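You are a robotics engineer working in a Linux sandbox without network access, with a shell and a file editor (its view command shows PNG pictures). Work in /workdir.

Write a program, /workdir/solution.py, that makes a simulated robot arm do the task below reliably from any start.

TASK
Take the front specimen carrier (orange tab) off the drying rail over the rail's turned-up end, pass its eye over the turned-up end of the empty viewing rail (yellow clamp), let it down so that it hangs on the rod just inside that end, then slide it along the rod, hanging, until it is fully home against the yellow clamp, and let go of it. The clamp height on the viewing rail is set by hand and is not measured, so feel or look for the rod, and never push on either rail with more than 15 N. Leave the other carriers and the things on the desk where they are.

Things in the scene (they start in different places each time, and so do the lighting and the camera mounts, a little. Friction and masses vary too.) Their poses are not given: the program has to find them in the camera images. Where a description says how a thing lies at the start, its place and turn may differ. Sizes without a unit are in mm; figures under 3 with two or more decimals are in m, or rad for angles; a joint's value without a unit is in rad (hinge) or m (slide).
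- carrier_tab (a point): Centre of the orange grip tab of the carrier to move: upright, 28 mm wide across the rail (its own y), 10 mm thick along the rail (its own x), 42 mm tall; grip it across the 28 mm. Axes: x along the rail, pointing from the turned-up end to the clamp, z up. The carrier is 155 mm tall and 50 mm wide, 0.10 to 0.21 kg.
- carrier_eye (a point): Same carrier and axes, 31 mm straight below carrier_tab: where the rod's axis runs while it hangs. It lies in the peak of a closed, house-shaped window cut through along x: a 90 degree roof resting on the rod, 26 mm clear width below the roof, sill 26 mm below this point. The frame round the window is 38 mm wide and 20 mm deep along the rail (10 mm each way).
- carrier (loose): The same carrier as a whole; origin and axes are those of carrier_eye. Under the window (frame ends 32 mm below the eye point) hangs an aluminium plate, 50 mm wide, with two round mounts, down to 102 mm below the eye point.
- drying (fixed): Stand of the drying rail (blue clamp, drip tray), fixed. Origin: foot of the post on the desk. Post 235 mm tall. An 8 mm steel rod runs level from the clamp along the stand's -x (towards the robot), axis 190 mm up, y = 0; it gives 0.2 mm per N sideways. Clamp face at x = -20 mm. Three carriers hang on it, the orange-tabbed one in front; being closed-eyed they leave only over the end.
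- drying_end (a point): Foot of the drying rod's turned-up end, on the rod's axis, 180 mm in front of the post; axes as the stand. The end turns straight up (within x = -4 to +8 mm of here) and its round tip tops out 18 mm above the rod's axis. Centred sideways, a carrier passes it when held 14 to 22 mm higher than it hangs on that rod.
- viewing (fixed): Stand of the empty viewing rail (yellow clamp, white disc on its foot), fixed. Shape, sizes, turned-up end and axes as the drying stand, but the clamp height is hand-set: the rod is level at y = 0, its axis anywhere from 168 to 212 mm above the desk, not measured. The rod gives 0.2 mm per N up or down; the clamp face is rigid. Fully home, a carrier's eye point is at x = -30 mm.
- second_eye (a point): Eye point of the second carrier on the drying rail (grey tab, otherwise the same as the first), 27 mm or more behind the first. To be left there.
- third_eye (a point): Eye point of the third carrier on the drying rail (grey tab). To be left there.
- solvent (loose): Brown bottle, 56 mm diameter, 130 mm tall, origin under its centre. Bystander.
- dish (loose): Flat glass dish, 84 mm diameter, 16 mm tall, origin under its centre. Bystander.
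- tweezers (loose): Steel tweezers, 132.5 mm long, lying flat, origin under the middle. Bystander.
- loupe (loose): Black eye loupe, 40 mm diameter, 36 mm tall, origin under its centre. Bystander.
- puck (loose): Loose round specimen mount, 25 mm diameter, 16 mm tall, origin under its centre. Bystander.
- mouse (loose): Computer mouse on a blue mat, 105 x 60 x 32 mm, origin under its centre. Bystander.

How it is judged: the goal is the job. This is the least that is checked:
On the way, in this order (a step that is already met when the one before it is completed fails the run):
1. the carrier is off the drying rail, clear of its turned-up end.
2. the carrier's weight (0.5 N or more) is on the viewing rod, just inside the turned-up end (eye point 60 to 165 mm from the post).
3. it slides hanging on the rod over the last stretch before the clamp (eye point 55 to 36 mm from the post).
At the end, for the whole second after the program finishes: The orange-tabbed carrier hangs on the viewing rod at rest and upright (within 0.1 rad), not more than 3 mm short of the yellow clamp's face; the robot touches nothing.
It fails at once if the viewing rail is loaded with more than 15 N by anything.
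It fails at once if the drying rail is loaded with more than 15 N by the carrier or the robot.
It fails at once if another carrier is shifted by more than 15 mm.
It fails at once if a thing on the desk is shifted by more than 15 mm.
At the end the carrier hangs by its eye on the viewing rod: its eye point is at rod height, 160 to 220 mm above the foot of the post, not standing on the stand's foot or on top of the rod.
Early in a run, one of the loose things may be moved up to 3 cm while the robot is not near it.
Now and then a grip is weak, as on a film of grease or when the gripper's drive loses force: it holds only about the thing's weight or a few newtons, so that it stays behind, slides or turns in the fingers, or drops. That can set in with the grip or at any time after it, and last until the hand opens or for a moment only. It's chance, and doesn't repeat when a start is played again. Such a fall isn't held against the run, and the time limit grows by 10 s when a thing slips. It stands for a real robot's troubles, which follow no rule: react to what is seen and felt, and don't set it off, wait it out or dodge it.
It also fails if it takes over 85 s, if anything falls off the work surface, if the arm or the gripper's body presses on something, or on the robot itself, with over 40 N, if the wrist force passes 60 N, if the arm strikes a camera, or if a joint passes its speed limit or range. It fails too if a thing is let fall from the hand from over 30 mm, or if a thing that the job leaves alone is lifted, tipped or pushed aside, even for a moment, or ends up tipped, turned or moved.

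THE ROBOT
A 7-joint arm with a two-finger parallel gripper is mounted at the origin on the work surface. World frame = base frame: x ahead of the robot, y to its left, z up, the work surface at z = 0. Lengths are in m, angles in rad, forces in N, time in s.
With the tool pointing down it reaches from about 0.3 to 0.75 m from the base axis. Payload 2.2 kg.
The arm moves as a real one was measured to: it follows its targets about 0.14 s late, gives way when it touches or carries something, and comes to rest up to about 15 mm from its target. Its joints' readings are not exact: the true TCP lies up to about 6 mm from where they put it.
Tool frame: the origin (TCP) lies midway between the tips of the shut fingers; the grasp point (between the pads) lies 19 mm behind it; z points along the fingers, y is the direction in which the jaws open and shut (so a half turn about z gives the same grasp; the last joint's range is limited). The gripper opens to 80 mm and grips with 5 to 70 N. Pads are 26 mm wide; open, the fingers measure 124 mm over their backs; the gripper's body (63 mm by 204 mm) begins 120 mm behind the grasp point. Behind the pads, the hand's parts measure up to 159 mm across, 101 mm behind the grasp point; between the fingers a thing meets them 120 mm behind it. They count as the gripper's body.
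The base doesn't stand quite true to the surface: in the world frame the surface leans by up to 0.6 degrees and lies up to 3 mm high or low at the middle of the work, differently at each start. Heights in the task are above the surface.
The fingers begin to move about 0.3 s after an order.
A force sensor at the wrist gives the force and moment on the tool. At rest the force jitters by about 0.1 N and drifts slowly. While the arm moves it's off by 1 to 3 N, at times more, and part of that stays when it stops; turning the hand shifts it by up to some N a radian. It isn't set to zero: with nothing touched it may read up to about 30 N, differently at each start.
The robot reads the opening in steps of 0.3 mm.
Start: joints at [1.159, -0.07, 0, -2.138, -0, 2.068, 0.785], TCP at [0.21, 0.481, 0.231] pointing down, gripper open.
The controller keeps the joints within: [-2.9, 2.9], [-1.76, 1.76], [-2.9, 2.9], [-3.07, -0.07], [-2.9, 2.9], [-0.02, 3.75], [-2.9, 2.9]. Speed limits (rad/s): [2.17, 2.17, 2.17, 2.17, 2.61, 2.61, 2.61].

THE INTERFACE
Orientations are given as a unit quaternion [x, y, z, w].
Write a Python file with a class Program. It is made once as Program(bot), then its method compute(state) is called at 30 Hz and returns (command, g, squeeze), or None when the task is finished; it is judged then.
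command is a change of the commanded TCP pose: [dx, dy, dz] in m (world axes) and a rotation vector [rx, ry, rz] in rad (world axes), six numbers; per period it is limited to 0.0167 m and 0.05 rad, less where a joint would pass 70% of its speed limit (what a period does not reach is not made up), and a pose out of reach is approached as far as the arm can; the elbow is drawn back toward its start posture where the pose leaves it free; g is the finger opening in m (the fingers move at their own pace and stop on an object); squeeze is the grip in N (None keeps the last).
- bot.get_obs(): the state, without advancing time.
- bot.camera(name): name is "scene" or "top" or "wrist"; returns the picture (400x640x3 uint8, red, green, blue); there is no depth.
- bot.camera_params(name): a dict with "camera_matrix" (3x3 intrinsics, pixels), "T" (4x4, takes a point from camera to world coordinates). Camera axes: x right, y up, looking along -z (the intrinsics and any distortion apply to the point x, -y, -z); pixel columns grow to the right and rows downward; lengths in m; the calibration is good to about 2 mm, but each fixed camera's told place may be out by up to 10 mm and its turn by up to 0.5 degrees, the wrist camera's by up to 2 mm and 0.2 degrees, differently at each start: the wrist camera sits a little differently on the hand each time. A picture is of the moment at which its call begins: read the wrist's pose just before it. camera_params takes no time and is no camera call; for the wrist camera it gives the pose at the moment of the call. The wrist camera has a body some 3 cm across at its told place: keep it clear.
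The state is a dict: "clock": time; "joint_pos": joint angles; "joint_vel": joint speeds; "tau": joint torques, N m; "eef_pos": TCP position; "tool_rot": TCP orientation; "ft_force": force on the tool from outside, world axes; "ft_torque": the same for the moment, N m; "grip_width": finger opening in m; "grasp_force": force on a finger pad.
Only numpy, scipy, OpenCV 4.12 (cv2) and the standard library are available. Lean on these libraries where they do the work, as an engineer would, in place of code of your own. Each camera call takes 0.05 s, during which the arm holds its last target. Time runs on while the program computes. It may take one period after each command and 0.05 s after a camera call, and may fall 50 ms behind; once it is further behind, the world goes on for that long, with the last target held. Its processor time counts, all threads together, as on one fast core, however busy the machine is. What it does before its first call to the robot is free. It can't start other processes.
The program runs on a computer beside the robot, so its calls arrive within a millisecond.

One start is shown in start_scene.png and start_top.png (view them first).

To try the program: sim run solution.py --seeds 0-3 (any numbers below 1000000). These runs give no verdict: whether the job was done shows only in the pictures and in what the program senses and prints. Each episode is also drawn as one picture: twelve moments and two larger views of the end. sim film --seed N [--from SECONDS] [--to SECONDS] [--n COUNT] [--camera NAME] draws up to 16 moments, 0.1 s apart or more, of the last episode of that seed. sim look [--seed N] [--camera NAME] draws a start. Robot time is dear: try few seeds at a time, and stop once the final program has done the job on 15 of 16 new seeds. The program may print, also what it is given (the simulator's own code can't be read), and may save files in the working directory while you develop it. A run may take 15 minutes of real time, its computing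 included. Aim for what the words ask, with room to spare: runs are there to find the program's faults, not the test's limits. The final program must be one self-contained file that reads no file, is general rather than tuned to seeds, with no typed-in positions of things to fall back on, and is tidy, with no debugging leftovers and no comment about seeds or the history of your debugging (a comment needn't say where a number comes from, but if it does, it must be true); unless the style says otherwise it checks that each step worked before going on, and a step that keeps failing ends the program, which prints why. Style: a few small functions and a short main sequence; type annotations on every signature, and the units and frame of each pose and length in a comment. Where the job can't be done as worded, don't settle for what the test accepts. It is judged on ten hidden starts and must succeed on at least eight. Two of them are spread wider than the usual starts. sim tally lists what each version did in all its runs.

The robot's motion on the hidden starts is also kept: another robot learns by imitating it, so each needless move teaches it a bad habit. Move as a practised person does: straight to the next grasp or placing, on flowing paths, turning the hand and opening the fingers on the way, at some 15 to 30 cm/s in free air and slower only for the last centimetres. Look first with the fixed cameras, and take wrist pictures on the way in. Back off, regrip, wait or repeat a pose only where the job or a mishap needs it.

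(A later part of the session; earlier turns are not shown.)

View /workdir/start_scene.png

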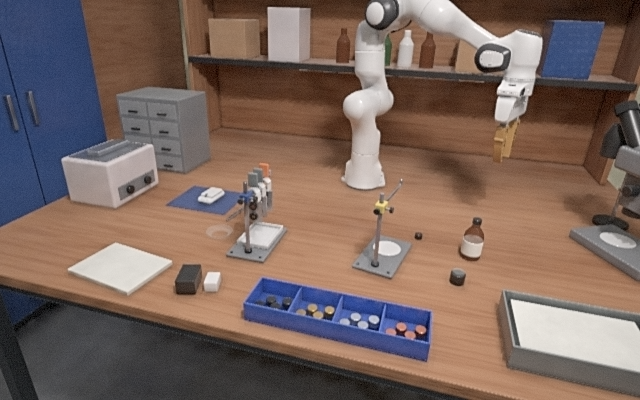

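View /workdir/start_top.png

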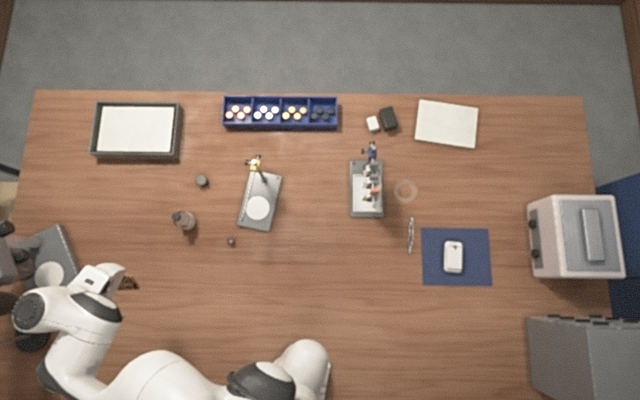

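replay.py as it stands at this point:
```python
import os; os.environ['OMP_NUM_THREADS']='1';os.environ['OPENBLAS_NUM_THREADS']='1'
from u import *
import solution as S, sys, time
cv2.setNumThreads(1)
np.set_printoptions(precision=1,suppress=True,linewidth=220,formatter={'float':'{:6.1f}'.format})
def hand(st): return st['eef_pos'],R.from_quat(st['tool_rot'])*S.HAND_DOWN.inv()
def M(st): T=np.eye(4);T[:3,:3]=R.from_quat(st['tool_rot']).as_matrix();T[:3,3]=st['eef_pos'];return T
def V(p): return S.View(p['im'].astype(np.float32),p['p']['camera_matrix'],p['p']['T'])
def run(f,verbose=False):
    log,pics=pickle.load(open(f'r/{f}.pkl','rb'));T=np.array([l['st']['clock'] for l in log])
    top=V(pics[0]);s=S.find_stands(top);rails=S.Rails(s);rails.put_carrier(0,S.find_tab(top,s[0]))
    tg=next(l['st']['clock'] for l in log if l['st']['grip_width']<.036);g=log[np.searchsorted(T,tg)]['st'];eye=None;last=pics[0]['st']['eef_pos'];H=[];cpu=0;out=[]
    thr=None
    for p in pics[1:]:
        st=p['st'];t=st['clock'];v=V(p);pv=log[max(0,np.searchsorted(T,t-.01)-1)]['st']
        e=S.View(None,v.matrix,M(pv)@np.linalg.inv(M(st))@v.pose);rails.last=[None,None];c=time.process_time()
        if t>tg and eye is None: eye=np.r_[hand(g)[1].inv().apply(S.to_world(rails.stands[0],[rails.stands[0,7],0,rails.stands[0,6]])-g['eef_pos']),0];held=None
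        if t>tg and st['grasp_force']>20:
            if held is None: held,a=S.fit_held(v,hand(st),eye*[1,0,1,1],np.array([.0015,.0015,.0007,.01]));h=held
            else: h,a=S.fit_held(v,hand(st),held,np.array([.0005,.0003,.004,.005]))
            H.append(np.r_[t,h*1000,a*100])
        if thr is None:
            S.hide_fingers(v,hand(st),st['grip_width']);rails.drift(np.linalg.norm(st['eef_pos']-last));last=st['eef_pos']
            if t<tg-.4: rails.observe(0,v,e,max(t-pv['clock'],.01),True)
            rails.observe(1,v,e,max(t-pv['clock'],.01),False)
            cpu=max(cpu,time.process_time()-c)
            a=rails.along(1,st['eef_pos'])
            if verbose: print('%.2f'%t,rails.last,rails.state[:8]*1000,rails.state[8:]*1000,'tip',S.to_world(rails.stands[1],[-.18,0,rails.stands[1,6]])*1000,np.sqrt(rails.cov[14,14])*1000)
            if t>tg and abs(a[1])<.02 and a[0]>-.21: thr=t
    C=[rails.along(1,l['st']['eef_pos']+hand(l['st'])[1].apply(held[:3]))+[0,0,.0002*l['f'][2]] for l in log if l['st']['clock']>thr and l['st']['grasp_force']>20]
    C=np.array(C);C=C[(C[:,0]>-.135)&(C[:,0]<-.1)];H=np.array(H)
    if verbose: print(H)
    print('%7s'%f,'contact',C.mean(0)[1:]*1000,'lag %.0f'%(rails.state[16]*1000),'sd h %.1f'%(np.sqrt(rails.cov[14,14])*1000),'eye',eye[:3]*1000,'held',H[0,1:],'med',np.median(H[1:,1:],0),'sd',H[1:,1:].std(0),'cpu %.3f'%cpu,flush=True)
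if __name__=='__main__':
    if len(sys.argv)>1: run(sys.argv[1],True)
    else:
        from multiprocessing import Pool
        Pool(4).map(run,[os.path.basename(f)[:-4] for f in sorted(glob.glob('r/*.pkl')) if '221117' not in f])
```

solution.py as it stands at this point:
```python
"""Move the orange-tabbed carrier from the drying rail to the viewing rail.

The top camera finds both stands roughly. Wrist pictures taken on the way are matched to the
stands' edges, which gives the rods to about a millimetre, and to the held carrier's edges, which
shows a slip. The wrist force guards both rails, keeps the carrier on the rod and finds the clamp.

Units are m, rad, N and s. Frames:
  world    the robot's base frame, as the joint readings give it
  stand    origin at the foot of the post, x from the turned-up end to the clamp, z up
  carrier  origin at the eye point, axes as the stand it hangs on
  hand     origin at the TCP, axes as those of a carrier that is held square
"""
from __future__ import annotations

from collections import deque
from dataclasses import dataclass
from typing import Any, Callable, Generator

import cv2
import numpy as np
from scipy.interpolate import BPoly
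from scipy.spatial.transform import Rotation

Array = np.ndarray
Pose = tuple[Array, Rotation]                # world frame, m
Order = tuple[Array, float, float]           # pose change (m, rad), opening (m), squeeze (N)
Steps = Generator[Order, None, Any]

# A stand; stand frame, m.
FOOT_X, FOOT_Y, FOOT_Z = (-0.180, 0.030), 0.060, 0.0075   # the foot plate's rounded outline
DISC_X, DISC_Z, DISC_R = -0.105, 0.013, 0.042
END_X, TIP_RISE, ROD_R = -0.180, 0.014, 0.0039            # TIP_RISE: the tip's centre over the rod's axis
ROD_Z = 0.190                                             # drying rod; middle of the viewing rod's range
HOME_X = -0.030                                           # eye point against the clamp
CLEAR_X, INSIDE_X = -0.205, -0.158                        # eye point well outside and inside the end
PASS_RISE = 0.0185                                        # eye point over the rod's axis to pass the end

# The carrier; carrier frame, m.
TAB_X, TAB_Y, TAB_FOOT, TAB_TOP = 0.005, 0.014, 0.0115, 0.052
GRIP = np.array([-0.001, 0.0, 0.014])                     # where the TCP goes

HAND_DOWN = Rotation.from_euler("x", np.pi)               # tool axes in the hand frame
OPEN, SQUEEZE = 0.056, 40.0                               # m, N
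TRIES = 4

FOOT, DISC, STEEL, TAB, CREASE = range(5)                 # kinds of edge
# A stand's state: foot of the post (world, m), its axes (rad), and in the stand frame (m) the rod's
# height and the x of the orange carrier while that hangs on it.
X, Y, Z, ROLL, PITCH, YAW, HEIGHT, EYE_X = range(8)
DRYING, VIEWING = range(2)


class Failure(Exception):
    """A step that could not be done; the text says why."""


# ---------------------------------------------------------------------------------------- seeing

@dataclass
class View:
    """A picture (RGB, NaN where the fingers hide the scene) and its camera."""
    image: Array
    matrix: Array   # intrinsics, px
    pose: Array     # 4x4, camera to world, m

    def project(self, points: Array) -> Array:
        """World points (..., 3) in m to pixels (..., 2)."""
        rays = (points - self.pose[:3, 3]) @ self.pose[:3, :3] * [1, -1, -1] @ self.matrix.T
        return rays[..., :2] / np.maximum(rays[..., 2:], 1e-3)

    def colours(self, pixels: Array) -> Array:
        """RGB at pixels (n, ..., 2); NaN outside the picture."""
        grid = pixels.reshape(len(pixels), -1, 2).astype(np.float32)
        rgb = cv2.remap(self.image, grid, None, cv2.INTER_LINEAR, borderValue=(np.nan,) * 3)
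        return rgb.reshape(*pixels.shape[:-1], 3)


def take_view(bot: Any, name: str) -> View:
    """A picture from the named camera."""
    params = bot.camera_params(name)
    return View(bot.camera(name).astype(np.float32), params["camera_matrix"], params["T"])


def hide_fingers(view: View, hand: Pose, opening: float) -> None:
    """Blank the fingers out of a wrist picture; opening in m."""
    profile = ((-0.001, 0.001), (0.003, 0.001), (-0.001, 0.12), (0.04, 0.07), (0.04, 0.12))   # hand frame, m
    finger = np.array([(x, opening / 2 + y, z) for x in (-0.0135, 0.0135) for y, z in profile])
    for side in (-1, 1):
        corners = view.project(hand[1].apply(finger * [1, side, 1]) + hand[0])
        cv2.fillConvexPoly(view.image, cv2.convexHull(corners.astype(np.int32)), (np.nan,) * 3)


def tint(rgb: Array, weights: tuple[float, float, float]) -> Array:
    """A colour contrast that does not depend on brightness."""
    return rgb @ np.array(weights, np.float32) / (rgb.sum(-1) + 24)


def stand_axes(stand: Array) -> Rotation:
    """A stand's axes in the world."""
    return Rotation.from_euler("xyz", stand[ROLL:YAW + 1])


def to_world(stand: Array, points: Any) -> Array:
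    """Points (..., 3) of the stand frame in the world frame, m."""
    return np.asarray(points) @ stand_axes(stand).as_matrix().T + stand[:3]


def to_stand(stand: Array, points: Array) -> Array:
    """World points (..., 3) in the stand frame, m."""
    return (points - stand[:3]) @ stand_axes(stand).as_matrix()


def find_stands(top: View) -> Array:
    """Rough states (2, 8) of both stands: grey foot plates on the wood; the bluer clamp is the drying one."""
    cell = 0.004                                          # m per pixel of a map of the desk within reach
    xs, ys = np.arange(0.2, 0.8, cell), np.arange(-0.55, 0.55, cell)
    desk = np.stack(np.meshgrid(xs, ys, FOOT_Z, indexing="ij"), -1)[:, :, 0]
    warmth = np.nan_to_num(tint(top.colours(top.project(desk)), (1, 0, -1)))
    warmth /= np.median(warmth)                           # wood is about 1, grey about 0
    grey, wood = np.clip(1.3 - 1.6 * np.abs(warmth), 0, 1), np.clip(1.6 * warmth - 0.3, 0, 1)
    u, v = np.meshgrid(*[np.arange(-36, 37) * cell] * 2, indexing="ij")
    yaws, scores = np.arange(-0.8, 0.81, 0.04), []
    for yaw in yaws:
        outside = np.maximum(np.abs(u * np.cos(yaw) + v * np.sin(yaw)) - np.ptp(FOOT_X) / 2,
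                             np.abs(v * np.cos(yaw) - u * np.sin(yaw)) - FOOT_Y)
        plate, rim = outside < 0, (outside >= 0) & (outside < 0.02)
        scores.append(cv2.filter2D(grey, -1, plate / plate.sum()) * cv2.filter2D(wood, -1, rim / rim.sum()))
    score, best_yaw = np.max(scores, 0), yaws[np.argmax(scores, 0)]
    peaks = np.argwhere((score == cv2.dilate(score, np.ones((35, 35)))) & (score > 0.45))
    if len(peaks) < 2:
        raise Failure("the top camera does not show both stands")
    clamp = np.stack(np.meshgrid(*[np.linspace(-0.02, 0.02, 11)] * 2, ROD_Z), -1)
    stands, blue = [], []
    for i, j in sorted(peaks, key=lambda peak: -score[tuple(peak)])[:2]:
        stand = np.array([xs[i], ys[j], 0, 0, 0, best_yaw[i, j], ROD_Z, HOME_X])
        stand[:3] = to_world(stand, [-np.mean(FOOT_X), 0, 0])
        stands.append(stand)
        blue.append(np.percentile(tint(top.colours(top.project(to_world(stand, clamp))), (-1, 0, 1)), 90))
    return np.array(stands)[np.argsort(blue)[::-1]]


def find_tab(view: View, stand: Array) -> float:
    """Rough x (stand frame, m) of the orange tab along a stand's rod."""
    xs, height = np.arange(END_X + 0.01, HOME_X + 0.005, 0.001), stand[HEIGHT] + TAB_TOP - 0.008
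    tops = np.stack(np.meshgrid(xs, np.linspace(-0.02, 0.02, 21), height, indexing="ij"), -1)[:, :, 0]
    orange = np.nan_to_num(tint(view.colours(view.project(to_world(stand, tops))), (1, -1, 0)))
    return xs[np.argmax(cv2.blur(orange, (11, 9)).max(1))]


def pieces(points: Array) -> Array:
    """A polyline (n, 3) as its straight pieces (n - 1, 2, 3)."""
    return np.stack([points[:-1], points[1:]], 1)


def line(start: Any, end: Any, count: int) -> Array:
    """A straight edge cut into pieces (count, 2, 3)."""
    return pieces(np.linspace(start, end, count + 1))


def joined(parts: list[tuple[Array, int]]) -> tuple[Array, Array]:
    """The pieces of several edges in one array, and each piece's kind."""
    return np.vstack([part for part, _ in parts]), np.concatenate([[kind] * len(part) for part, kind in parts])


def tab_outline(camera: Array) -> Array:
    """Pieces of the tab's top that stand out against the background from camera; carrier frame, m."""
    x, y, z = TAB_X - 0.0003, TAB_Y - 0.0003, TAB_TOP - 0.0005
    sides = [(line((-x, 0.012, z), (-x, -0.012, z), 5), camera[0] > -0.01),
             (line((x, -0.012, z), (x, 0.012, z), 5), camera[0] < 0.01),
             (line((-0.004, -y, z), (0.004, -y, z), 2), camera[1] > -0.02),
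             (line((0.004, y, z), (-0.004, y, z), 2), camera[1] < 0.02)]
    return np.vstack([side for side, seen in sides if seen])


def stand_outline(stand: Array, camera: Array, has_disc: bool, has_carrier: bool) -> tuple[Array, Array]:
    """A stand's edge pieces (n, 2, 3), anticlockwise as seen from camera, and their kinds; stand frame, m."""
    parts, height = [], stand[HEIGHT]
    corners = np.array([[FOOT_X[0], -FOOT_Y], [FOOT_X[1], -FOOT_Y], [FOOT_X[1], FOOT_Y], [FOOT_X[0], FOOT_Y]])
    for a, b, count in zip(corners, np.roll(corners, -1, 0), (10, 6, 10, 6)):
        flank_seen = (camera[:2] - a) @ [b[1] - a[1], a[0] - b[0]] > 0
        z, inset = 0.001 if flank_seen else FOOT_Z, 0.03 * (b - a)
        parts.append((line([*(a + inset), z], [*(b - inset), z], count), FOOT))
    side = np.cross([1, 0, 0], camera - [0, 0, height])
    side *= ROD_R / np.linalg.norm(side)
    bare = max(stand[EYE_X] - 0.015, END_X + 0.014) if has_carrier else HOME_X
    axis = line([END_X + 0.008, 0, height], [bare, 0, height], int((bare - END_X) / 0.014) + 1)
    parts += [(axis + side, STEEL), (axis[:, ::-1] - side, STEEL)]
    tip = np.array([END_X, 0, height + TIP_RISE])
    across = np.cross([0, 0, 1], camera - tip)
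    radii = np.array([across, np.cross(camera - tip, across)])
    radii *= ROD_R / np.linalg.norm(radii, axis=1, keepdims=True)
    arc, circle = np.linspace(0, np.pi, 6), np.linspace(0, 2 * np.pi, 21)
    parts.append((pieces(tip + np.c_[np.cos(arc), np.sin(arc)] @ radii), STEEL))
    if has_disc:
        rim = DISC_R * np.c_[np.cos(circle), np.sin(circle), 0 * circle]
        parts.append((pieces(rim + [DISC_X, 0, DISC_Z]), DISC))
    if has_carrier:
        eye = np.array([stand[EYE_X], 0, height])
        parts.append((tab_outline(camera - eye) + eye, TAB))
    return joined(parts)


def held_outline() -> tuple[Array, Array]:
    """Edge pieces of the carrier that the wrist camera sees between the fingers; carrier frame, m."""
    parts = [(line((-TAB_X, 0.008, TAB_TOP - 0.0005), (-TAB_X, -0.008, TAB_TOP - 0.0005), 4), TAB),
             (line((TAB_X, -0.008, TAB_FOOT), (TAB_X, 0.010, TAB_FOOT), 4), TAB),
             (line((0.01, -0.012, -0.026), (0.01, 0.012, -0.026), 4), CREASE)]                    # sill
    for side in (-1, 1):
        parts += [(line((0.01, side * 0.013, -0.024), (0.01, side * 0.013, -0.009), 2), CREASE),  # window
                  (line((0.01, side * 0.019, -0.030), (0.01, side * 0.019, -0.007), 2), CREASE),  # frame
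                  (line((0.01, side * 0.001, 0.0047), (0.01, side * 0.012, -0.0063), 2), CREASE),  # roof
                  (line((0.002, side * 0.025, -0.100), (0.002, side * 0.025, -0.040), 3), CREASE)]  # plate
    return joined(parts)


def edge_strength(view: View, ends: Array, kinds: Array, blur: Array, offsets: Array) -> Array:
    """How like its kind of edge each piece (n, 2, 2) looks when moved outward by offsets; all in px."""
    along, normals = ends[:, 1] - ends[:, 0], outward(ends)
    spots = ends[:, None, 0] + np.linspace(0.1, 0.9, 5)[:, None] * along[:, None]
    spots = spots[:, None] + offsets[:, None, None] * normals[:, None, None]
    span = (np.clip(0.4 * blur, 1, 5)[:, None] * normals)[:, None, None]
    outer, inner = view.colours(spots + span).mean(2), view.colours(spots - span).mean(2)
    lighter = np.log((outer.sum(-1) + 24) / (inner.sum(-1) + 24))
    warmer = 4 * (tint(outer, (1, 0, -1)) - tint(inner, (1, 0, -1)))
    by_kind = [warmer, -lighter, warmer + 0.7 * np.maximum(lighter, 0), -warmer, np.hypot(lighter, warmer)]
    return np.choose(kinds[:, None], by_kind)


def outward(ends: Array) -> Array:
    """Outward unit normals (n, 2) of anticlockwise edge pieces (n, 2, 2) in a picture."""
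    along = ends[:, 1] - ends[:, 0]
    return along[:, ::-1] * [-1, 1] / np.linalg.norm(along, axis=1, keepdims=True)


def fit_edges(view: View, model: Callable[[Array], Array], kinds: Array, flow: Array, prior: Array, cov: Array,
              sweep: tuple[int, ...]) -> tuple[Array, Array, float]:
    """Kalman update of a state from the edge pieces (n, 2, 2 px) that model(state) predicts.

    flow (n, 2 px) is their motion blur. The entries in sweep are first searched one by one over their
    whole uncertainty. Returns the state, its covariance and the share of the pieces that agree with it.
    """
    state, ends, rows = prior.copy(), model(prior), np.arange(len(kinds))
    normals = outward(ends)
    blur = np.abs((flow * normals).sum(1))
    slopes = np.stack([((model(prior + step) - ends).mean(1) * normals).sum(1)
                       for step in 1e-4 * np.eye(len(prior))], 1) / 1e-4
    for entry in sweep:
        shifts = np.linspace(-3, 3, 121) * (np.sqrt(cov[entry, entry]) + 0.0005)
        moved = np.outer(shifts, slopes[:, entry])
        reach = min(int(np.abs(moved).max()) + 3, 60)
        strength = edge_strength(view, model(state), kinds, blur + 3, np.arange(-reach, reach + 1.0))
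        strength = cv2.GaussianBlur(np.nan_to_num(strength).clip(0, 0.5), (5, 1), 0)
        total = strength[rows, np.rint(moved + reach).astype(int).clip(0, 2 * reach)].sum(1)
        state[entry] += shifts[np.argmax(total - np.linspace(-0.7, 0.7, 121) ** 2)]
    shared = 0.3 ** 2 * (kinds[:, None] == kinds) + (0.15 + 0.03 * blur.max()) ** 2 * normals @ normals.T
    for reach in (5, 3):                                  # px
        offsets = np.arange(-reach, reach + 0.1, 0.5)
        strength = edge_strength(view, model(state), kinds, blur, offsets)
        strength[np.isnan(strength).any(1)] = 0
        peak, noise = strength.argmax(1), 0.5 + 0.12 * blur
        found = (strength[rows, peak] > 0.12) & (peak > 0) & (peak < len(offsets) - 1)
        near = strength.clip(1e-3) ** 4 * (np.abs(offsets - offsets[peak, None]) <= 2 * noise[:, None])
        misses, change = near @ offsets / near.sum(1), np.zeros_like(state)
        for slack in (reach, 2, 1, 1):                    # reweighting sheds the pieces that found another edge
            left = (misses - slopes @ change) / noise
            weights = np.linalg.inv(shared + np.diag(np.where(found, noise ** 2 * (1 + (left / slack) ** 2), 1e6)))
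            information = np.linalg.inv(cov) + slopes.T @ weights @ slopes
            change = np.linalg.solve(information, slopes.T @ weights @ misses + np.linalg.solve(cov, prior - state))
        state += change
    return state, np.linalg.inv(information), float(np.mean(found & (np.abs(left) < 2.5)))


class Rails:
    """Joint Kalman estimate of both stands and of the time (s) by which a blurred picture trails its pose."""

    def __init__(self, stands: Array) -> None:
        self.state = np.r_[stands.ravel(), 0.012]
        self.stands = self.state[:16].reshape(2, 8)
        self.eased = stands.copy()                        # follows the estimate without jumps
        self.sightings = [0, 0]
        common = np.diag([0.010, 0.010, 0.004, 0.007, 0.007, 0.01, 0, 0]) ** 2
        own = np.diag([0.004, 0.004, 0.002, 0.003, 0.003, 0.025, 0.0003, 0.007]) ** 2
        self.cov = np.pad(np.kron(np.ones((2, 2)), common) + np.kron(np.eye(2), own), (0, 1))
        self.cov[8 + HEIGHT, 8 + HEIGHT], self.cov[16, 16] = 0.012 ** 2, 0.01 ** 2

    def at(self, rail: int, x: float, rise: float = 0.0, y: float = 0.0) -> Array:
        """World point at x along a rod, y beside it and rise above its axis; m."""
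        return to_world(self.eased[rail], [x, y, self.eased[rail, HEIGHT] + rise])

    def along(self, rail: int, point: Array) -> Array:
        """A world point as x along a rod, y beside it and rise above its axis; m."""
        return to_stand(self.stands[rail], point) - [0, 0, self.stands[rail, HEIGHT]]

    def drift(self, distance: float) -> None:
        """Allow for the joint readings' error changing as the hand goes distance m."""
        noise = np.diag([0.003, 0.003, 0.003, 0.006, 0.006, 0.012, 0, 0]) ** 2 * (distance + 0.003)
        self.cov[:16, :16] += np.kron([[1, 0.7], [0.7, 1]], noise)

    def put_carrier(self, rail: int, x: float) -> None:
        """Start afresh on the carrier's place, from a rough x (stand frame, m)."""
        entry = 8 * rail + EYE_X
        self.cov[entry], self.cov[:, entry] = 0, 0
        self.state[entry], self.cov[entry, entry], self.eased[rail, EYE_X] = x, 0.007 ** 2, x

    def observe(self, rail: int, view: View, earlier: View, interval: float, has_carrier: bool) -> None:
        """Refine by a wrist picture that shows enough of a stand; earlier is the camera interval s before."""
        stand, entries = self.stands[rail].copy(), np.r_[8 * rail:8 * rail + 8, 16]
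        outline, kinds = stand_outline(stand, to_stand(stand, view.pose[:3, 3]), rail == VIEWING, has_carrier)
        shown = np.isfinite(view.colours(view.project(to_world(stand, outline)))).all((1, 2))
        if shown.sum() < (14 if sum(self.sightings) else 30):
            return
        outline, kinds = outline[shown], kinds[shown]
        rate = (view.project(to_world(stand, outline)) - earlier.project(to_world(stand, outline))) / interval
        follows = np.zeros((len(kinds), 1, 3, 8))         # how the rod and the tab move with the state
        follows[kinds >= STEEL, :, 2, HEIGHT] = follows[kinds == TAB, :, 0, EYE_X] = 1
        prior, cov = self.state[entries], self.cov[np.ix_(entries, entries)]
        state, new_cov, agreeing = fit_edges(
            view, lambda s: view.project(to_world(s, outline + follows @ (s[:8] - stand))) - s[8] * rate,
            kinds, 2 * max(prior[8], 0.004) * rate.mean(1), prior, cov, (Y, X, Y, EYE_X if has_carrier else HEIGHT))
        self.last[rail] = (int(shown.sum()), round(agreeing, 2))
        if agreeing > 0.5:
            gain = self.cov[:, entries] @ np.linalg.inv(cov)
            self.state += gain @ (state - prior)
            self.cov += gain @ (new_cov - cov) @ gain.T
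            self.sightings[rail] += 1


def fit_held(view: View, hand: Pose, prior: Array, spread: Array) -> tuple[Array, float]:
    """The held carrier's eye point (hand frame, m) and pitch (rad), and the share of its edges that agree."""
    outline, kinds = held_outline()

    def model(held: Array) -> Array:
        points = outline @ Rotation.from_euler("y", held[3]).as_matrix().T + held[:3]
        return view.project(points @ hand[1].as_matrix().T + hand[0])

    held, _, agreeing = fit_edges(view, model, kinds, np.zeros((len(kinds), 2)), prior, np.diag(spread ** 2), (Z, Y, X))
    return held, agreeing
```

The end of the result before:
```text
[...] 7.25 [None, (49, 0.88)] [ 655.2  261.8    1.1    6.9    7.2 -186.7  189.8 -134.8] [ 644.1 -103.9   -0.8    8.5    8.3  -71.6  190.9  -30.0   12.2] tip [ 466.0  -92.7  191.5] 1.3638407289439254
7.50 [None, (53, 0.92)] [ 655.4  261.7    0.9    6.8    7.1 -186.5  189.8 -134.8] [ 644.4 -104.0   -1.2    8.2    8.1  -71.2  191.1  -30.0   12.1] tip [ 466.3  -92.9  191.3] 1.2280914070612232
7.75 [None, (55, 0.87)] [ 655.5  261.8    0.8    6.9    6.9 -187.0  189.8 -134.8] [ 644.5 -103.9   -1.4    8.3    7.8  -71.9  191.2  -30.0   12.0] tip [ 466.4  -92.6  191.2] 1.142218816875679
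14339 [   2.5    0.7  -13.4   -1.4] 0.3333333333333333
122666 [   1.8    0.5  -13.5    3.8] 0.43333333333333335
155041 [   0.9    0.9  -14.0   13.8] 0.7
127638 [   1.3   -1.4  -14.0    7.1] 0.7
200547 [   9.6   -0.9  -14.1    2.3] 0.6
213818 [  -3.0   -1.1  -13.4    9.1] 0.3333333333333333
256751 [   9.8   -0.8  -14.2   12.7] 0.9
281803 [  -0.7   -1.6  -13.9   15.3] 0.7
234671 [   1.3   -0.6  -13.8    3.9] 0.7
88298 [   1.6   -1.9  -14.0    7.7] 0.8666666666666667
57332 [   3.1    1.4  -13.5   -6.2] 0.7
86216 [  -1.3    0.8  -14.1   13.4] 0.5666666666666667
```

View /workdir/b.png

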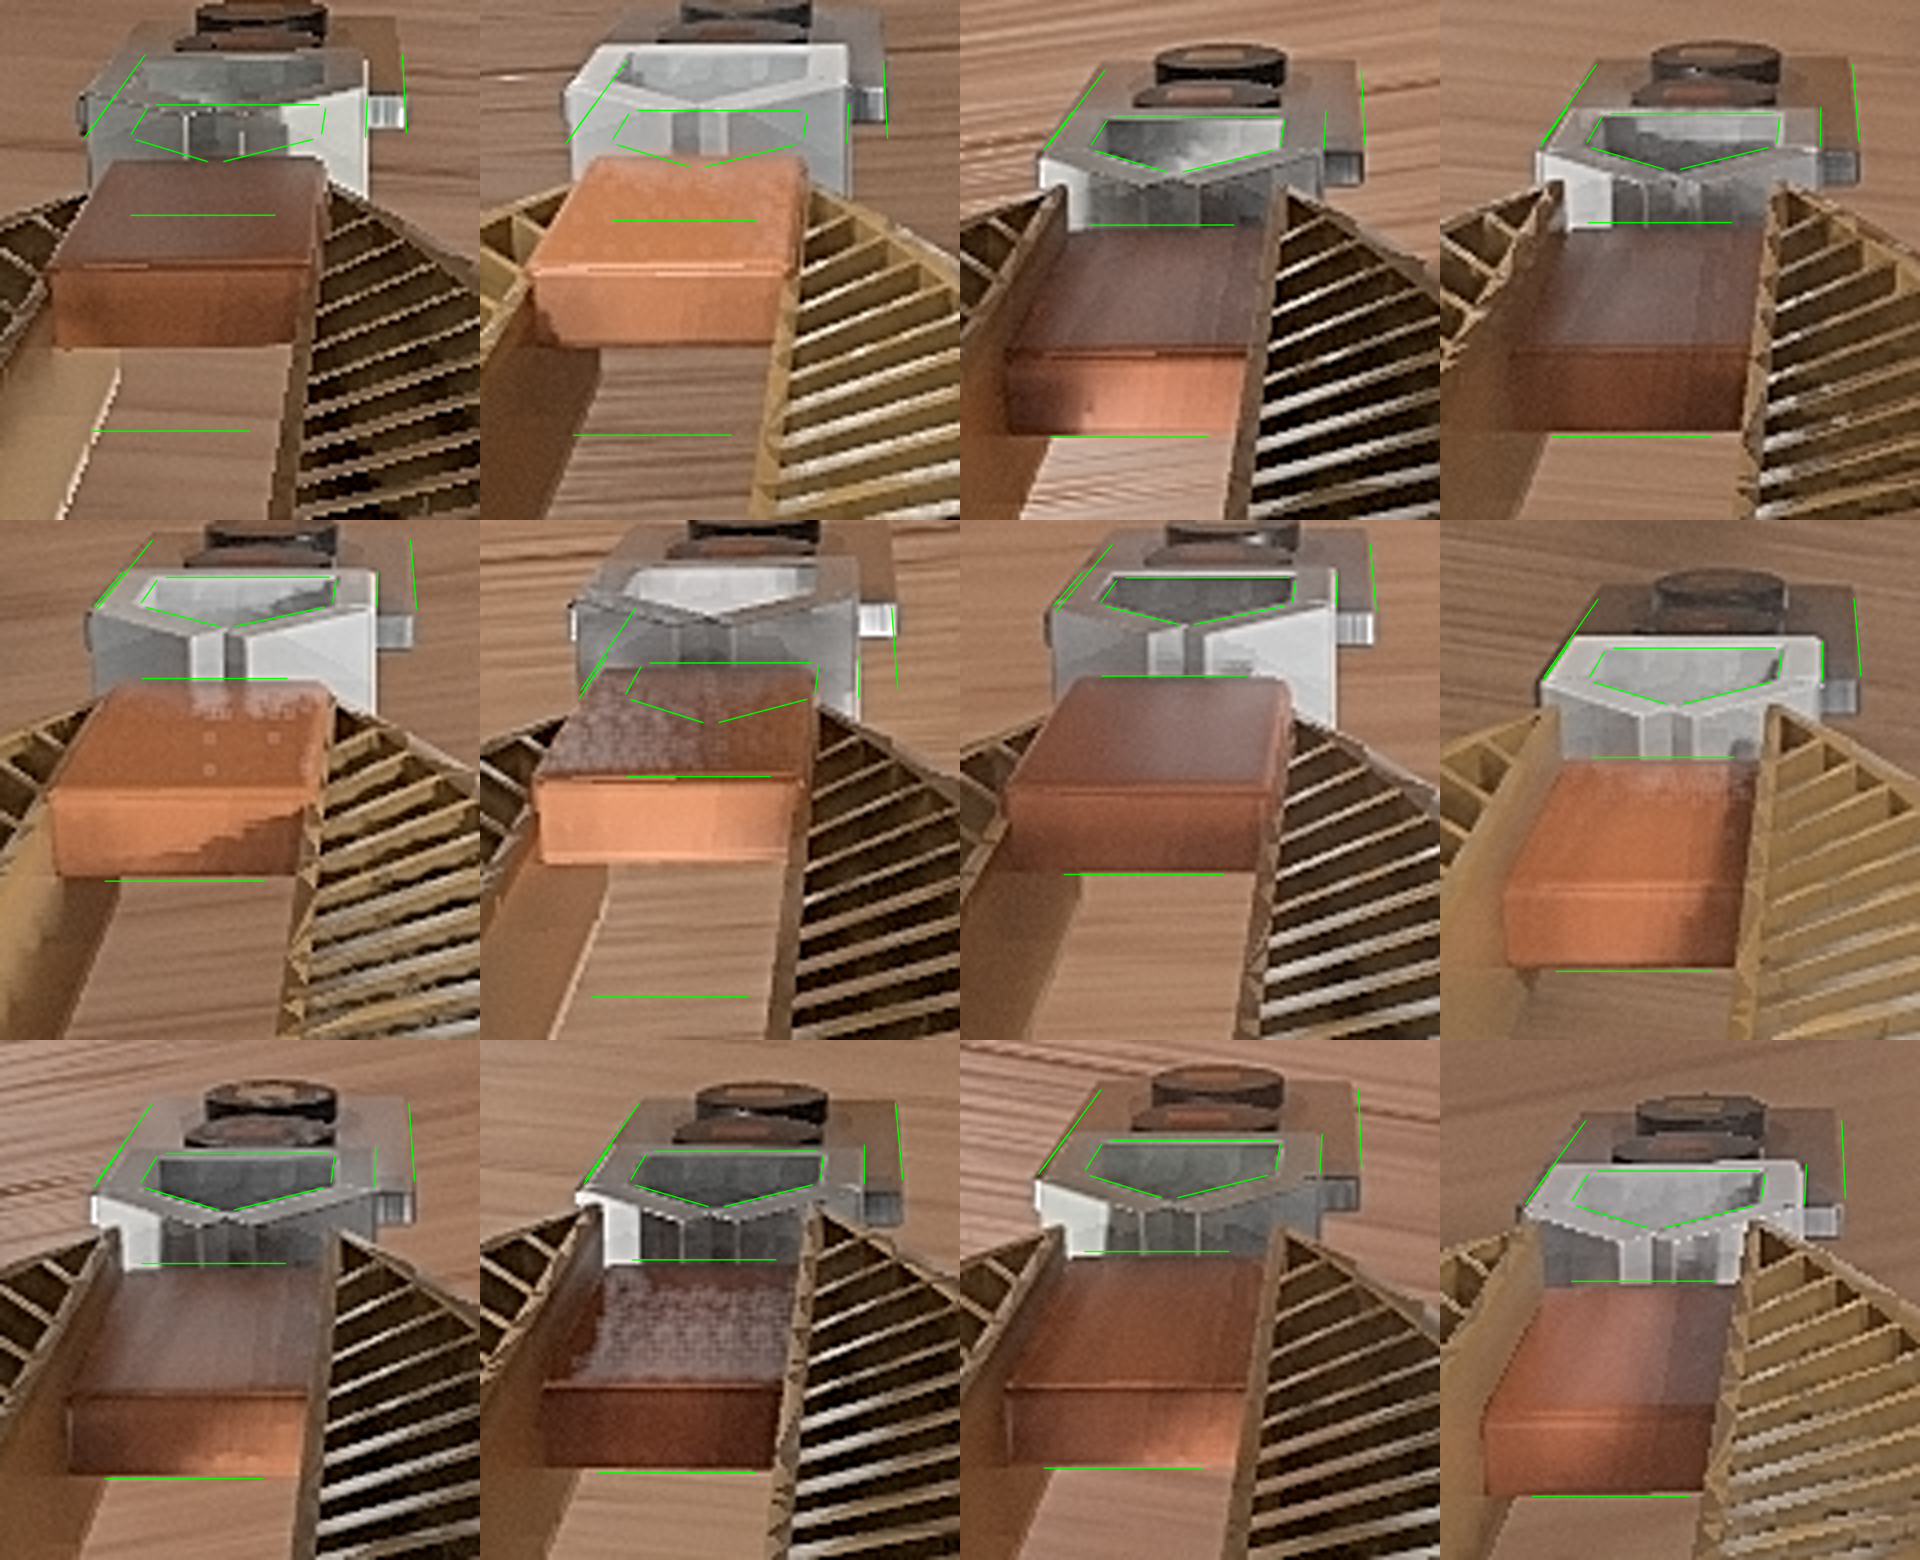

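```bash
cd /workdir; python3 - <<'E'
s=open('solution.py').read()
def cut(a,b,new=''):
    global s
    i=s.index(a);j=s.index(b,i);s=s[:i]+new+s[j:]
cut("def find_tab","def pieces")
cut("def tab_outline","def stand_outline")
s=s.replace("has_disc: bool, has_carrier: bool)","has_disc: bool, bare_to: float)").replace('''and their kinds; stand frame, m."""
    parts, height''','''and their kinds; stand frame, m.

    The rod is taken up to x = bare_to.
    """
    parts, height''')
cut("    bare = max(","    parts += [(axis","    axis = line([END_X + 0.008, 0, height], [bare_to, 0, height], int((bare_to - END_X) / 0.012) + 1)\n")
cut("    if has_carrier:\n        eye","    return joined(parts)")
cut("def held_outline","def edge_strength",'''def carrier_outline() -> tuple[Array, Array]:
    """The carrier's edge pieces as seen from above its +x side, and their kinds; carrier frame, m."""
    x, top = TAB_X - 0.0003, TAB_TOP - 0.0007
    parts = [(line((-x, 0.010, top), (-x, -0.010, top), 4), TAB),
             (line((x, -0.010, top), (x, 0.010, top), 4), CREASE),
             (line((x, -0.010, TAB_FOOT), (x, 0.010, TAB_FOOT), 4), TAB),
             (line((0.01, -0.012, -0.026), (0.01, 0.012, -0.026), 4), CREASE)]                    # sill
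    for side in (-1, 1):
        parts += [(line((0.01, side * 0.013, -0.024), (0.01, side * 0.013, -0.009), 2), CREASE),  # window
                  (line((0.01, side * 0.019, -0.030), (0.01, side * 0.019, -0.007), 2), CREASE),  # frame
                  (line((0.01, side * 0.001, 0.0047), (0.01, side * 0.012, -0.0063), 2), CREASE),  # roof
                  (line((0.002, side * 0.025, -0.100), (0.002, side * 0.025, -0.040), 3), CREASE)]  # plate
    return joined(parts)


''')
s=s.replace("0.005, 0.014, 0.0115, 0.052","0.005, 0.014, 0.010, 0.052").replace("held_outline()","carrier_outline()")
s=s.replace("ROD_Z, HOME_X])","ROD_Z])").replace("(2, 8)","(2, 7)")
cut("# A stand's state","DRYING,",'''X, Y, Z, ROLL, PITCH, YAW, HEIGHT = range(7)              # a stand's state: origin and axes (world), rod height
''')
s=s.replace("PASS_RISE = ","EYE_XS = np.arange(-0.166, -0.026, 0.0005)                # where the eye point of a hanging carrier can be\nPASS_RISE = ")
cut("class Rails","def fit_held",'''def carrier_evidence(view: View, project: Callable[[Array], Array], stand: Array) -> Array:
    """How well the orange carrier hanging at each of EYE_XS explains a picture; project takes world m to px."""
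    eyes = np.c_[EYE_XS, 0 * EYE_XS, 0 * EYE_XS + stand[HEIGHT]][:, None]
    top = np.array([(x, y, TAB_TOP) for x in np.linspace(-0.004, 0.004, 5) for y in np.linspace(-0.01, 0.01, 5)])
    rgb = np.nan_to_num(view.colours(project(to_world(stand, eyes + top))))
    orange = np.clip((rgb[..., 0] - rgb[..., 1]) / 80, 0, 1).mean(1)
    outline, kinds = carrier_outline()
    ahead = np.clip((to_stand(stand, view.pose[:3, 3])[X] - EYE_XS) / 0.04, 0, 1)   # the outline holds from that side
    ends = project(to_world(stand, eyes[:, None] + outline)).reshape(-1, 2, 2)
    strength = edge_strength(view, ends, np.tile(kinds, len(eyes)), np.full(len(ends), 3.0), np.zeros(1))
    return orange + 4 * ahead * np.nan_to_num(strength).clip(0, 0.5).reshape(len(eyes), -1).mean(1)


class Rails:
    """Joint Kalman estimate of both stands and of the time (s) by which a blurred picture trails its pose,
    and the place of the orange carrier while it hangs on one of them."""

    def __init__(self, top: View) -> None:
        self.state = np.r_[find_stands(top).ravel(), 0.008]
        self.stands = self.state[:14].reshape(2, 7)
        self.sightings = [0, 0]
        common = np.diag([0.010, 0.010, 0.004, 0.007, 0.007, 0.01, 0]) ** 2
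        own = np.diag([0.004, 0.004, 0.002, 0.003, 0.003, 0.025, 0.0003]) ** 2
        self.cov = np.pad(np.kron(np.ones((2, 2)), common) + np.kron(np.eye(2), own), (0, 1))
        self.cov[7 + HEIGHT, 7 + HEIGHT], self.cov[14, 14] = 0.012 ** 2, 0.01 ** 2
        self.loaded: int | None = DRYING                  # the rail that the carrier hangs on
        self.evidence = carrier_evidence(top, top.project, self.stands[DRYING]) * (EYE_XS < HOME_X - 0.054)
        self.eased, self.eased_eye_x = self.stands.copy(), self.eye_x

    @property
    def eye_x(self) -> float:
        """The hanging carrier's x; stand frame, m."""
        return EYE_XS[np.argmax(self.evidence)]

    def ease(self, dt: float) -> None:
        """Let the values that the hand steers by follow the estimate without jumps; dt in s."""
        share = min(1.0, dt / 0.15)
        self.eased += share * (self.stands - self.eased)
        self.eased_eye_x += share * (self.eye_x - self.eased_eye_x)

    def at(self, rail: int, x: float, rise: float = 0.0, y: float = 0.0) -> Array:
        """World point at x along a rod, y beside it and rise above its axis; m."""
        return to_world(self.eased[rail], [x, y, self.eased[rail, HEIGHT] + rise])

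    def along(self, rail: int, point: Array) -> Array:
        """A world point as x along a rod, y beside it and rise above its axis; m."""
        return to_stand(self.stands[rail], point) - [0, 0, self.stands[rail, HEIGHT]]

    def drift(self, distance: float) -> None:
        """Allow for the joint readings' error changing as the hand goes distance m."""
        noise = np.diag([0.003, 0.003, 0.003, 0.006, 0.006, 0.012, 0]) ** 2 * (distance + 0.003)
        self.cov[:14, :14] += np.kron([[1, 0.7], [0.7, 1]], noise)

    def observe(self, rail: int, view: View, earlier: View, interval: float) -> None:
        """Refine by a wrist picture that shows enough of a stand; earlier is the camera interval s before."""
        def project(points: Array, lag: float) -> Array:
            pixels = view.project(points)
            return pixels + (earlier.project(points) - pixels) * lag / interval

        stand, entries = self.stands[rail].copy(), np.r_[7 * rail:7 * rail + 7, 14]
        bare_to = max(self.eye_x - 0.015, END_X + 0.014) if rail == self.loaded else (-0.13, HOME_X)[rail]
        outline, kinds = stand_outline(stand, to_stand(stand, view.pose[:3, 3]), rail == VIEWING, bare_to)
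        shown = np.isfinite(view.colours(view.project(to_world(stand, outline)))).all((1, 2))
        if shown.sum() < (14 if sum(self.sightings) else 30):
            return
        outline, kinds = outline[shown], kinds[shown]
        raised, centres = (kinds == STEEL)[:, None, None] * [0, 0, 1], to_world(stand, outline.mean(1))
        prior, cov = self.state[entries], self.cov[np.ix_(entries, entries)]
        state, new_cov, agreeing = fit_edges(
            view, lambda s: project(to_world(s, outline + raised * (s[HEIGHT] - stand[HEIGHT])), s[7]), kinds,
            project(centres, 2 * max(prior[7], 0.004)) - view.project(centres), prior, cov, (Y, X, Y, HEIGHT))
        self.last[rail] = (int(shown.sum()), round(agreeing, 2))
        if agreeing > 0.5:
            gain = self.cov[:, entries] @ np.linalg.inv(cov)
            self.state += gain @ (state - prior)
            self.cov += gain @ (new_cov - cov) @ gain.T
            self.sightings[rail] += 1
        if rail == self.loaded and self.sightings[rail]:
            seen = carrier_evidence(view, lambda points: project(points, self.state[14]), self.stands[rail])
            self.evidence = 0.7 * self.evidence + seen


''')
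open('solution.py','w').write(s)
s=open('replay.py').read()
s=s.replace("s=S.find_stands(top);rails=S.Rails(s);rails.put_carrier(0,S.find_tab(top,s[0]))","rails=S.Rails(top);EX=[rails.eye_x]").replace("rails.stands[0,7]","rails.eye_x").replace(".01),True)",".01));EX.append(rails.eye_x)").replace(".01),False)",".01))").replace("[:8]","[:7]").replace("[8:]","[7:]").replace("state[16]","state[14]").replace("[14,14]","[13,13]").replace("'cpu %.3f'%cpu","'cpu %.3f'%cpu,'\\n      ',((np.array(EX)-rails.eye_x)*1000).round().astype(int),'margin %.1f'%(rails.evidence.max()-rails.evidence[abs(S.EYE_XS-rails.eye_x)>.004].max())")
open('replay.py','w').write(s)
E
python3 replay.py
```

```text
  14339 contact [   1.2    0.8] lag 4 sd h 0.9 eye [  10.0    3.4  -13.5] held [   9.8    0.9  -14.1   12.3   70.6] med [   9.3    1.0  -15.9    9.4   73.5] sd [   0.2    0.1    0.5    1.3    9.4] cpu 0.019 
       [-3 -3 -3 -3 -3 -1 -1  0  1  0  0  0  0] margin 2.3
 127638 contact [   0.8   -0.8] lag -0 sd h 0.4 eye [   1.2    1.1  -13.8] held [   1.0   -1.2  -14.0    5.1   64.7] med [   0.7   -1.2  -14.9    3.0   76.5] sd [   0.2    0.1    0.9    3.0   10.1] cpu 0.021 
       [ 1  1  1  1  1 -1 -1 -1 -1 -1 -1  0  0] margin 2.1
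 155041 contact [   0.8    0.3] lag 0 sd h 0.7 eye [   1.9    2.4  -12.1] held [   1.3    1.1  -12.4   -6.2   64.7] med [   0.9    1.2  -14.0   -5.9   70.6] sd [   0.3    0.1    1.2    2.8   12.3] cpu 0.019 
       [ 2  2  2  2  2  2 -2 -2 -2  0  0  0  0  0] margin 2.5
 122666 contact [   0.0    1.4] lag 0 sd h 0.5 eye [  10.5   -0.5  -14.1] held [  10.4    0.5  -14.4   -0.6   85.3] med [  10.0    0.3  -15.6   -2.1   85.3] sd [   0.1    0.1    0.2    1.3    7.9] cpu 0.022 
       [-4 -4 -4 -4 -4 -4 -4 -4 -2 -2 -1  0  0 -1  0  0] margin 1.9
  17752 contact [   1.0   -2.2] lag 4 sd h 0.7 eye [   0.8   -0.8  -15.0] held [   0.6   -1.1  -15.0   -3.2   58.8] med [  -0.1   -1.2  -17.1   -1.4   82.4] sd [   0.2    0.1    0.5    2.0   10.8] cpu 0.020 
       [-4 -4 -4 -4 -4 -6 -2 -2 -1 -1 -1 -1 -1  0] margin 2.0
 200547 contact [  -0.6   -0.5] lag 1 sd h 0.5 eye [  10.1   -0.4  -12.2] held [  10.1   -0.8  -12.4    0.8   55.9] med [   9.8   -0.8  -13.6    1.1   64.7] sd [   0.1    0.1    0.3    1.4    9.4] cpu 0.019 
       [-5 -5 -5 -5 -5 -5 -5 -1 -1 -1 -1  0  0  0  0] margin 1.7
 213818 contact [  -0.0   -0.5] lag 1 sd h 0.9 eye [   9.4    1.4  -13.5] held [  10.9   -1.0  -13.8   -7.4   61.8] med [  11.0   -1.0  -14.9  -11.5   70.6] sd [   0.2    0.1    0.8    4.0   10.5] cpu 0.020 
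       [ 1  1  1 -4 -3  1  1  1 -1 -1  0] margin 1.5
 206989 contact [   0.3   -0.1] lag -0 sd h 0.6 eye [   1.3    0.1  -12.6] held [   1.4   -0.0  -12.9   -0.6   61.8] med [   1.1   -0.2  -14.0   -2.4   67.6] sd [   0.3    0.1    0.4    3.4    6.2] cpu 0.021 
       [-5 -5 -5 -5 -5 -5 -5 -5 -1 -1  0  0  0  0  0  0] margin 1.7
 256751 contact [  -0.7   -0.9] lag 0 sd h 0.5 eye [  10.2   -1.9  -13.0] held [  10.2   -0.5  -13.2    5.7   85.3] med [  10.2   -0.6  -13.3    4.4   79.4] sd [   0.2    0.1    0.5    2.7   12.5] cpu 0.022 
       [ 0  0  0  0  0  0  0  0 -1 -1 -1 -1 -1  0  0] margin 2.5
 234671 contact [   1.3   -1.4] lag 1 sd h 0.5 eye [   1.3    0.1  -12.9] held [   1.3   -0.4  -13.1   -0.9   85.3] med [   1.1   -0.4  -13.9   -2.5   79.4] sd [   0.1    0.1    1.0    1.8   13.8] cpu 0.022 
       [  1   1   1   1   1   1 -40  -2 -40  -1  -1  -1   0   0   0] margin 2.6
 281803 contact [  -1.1    0.8] lag 0 sd h 0.6 eye [   0.4   -2.0  -12.6] held [  -0.1   -1.7  -12.7    4.7   76.5] med [  -0.6   -1.7  -14.1    7.9   76.5] sd [   0.2    0.0    0.5    1.5    8.0] cpu 0.023 
       [  0   0   0   0   0   0   0   0 -22   0   0  -1   0   0   0   0   0] margin 1.9
 339370 contact [  -0.2    1.8] lag 9 sd h 0.6 eye [   1.7    3.3  -15.6] held [   1.7   -1.4  -15.9    1.6   67.6] med [   1.4   -1.4  -16.6    0.2   73.5] sd [   0.2    0.1    0.5    1.5    9.5] cpu 0.021 
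       [-3 -3 -3 -3 -3 -3 -3 -3 -3 -2 -1  1  0  0  0  0  0] margin 2.2
 527977 contact [   0.9    1.2] lag 0 sd h 0.8 eye [   0.4    3.3  -12.6] held [   0.7    0.1  -13.1   16.2   70.6] med [   0.7    0.3  -11.9   11.9   67.6] sd [   0.2    0.2    1.1    2.6    9.2] cpu 0.018 
       [-1 -1 -1 -1 -1 -1 -1 -1  0  0  0  0  0  0] margin 2.2
  57332 contact [  -0.1   -0.2] lag 2 sd h 0.7 eye [   4.2    5.3  -12.8] held [   2.8    1.5  -12.5  -11.6   76.5] med [   3.1    1.5  -11.8  -16.0   64.7] sd [   0.2    0.2    0.5    2.6   10.5] cpu 0.019 
       [ -1  -1  -1  -1  -1  -1  -1  -1  -1 -16  -2  -1   0   0   0   0   0] margin 2.4
  86216 contact [   0.2  -12.2] lag 12 sd h 1.1 eye [   1.0   -0.4  -13.7] held [  -1.0    1.0  -13.8    0.9   58.8] med [  -1.6    1.0  -15.5    2.7   50.0] sd [   0.5    0.1    3.1    1.5   17.1] cpu 0.019 
       [ 0  0  0  0 -3 -2 -1  1  0  0  0  0] margin 1.5
  88298 contact [   0.9   -0.5] lag 1 sd h 0.9 eye [   2.0   -4.3  -12.6] held [   1.8   -1.5  -12.7    8.0   85.3] med [   1.7   -1.6  -13.0    7.6   85.3] sd [   0.2    0.1    0.7    2.0   14.1] cpu 0.019 
       [ 0  0  0  0 -1 -2 -1 -1 -1 -1 -1  0] margin 2.5
```

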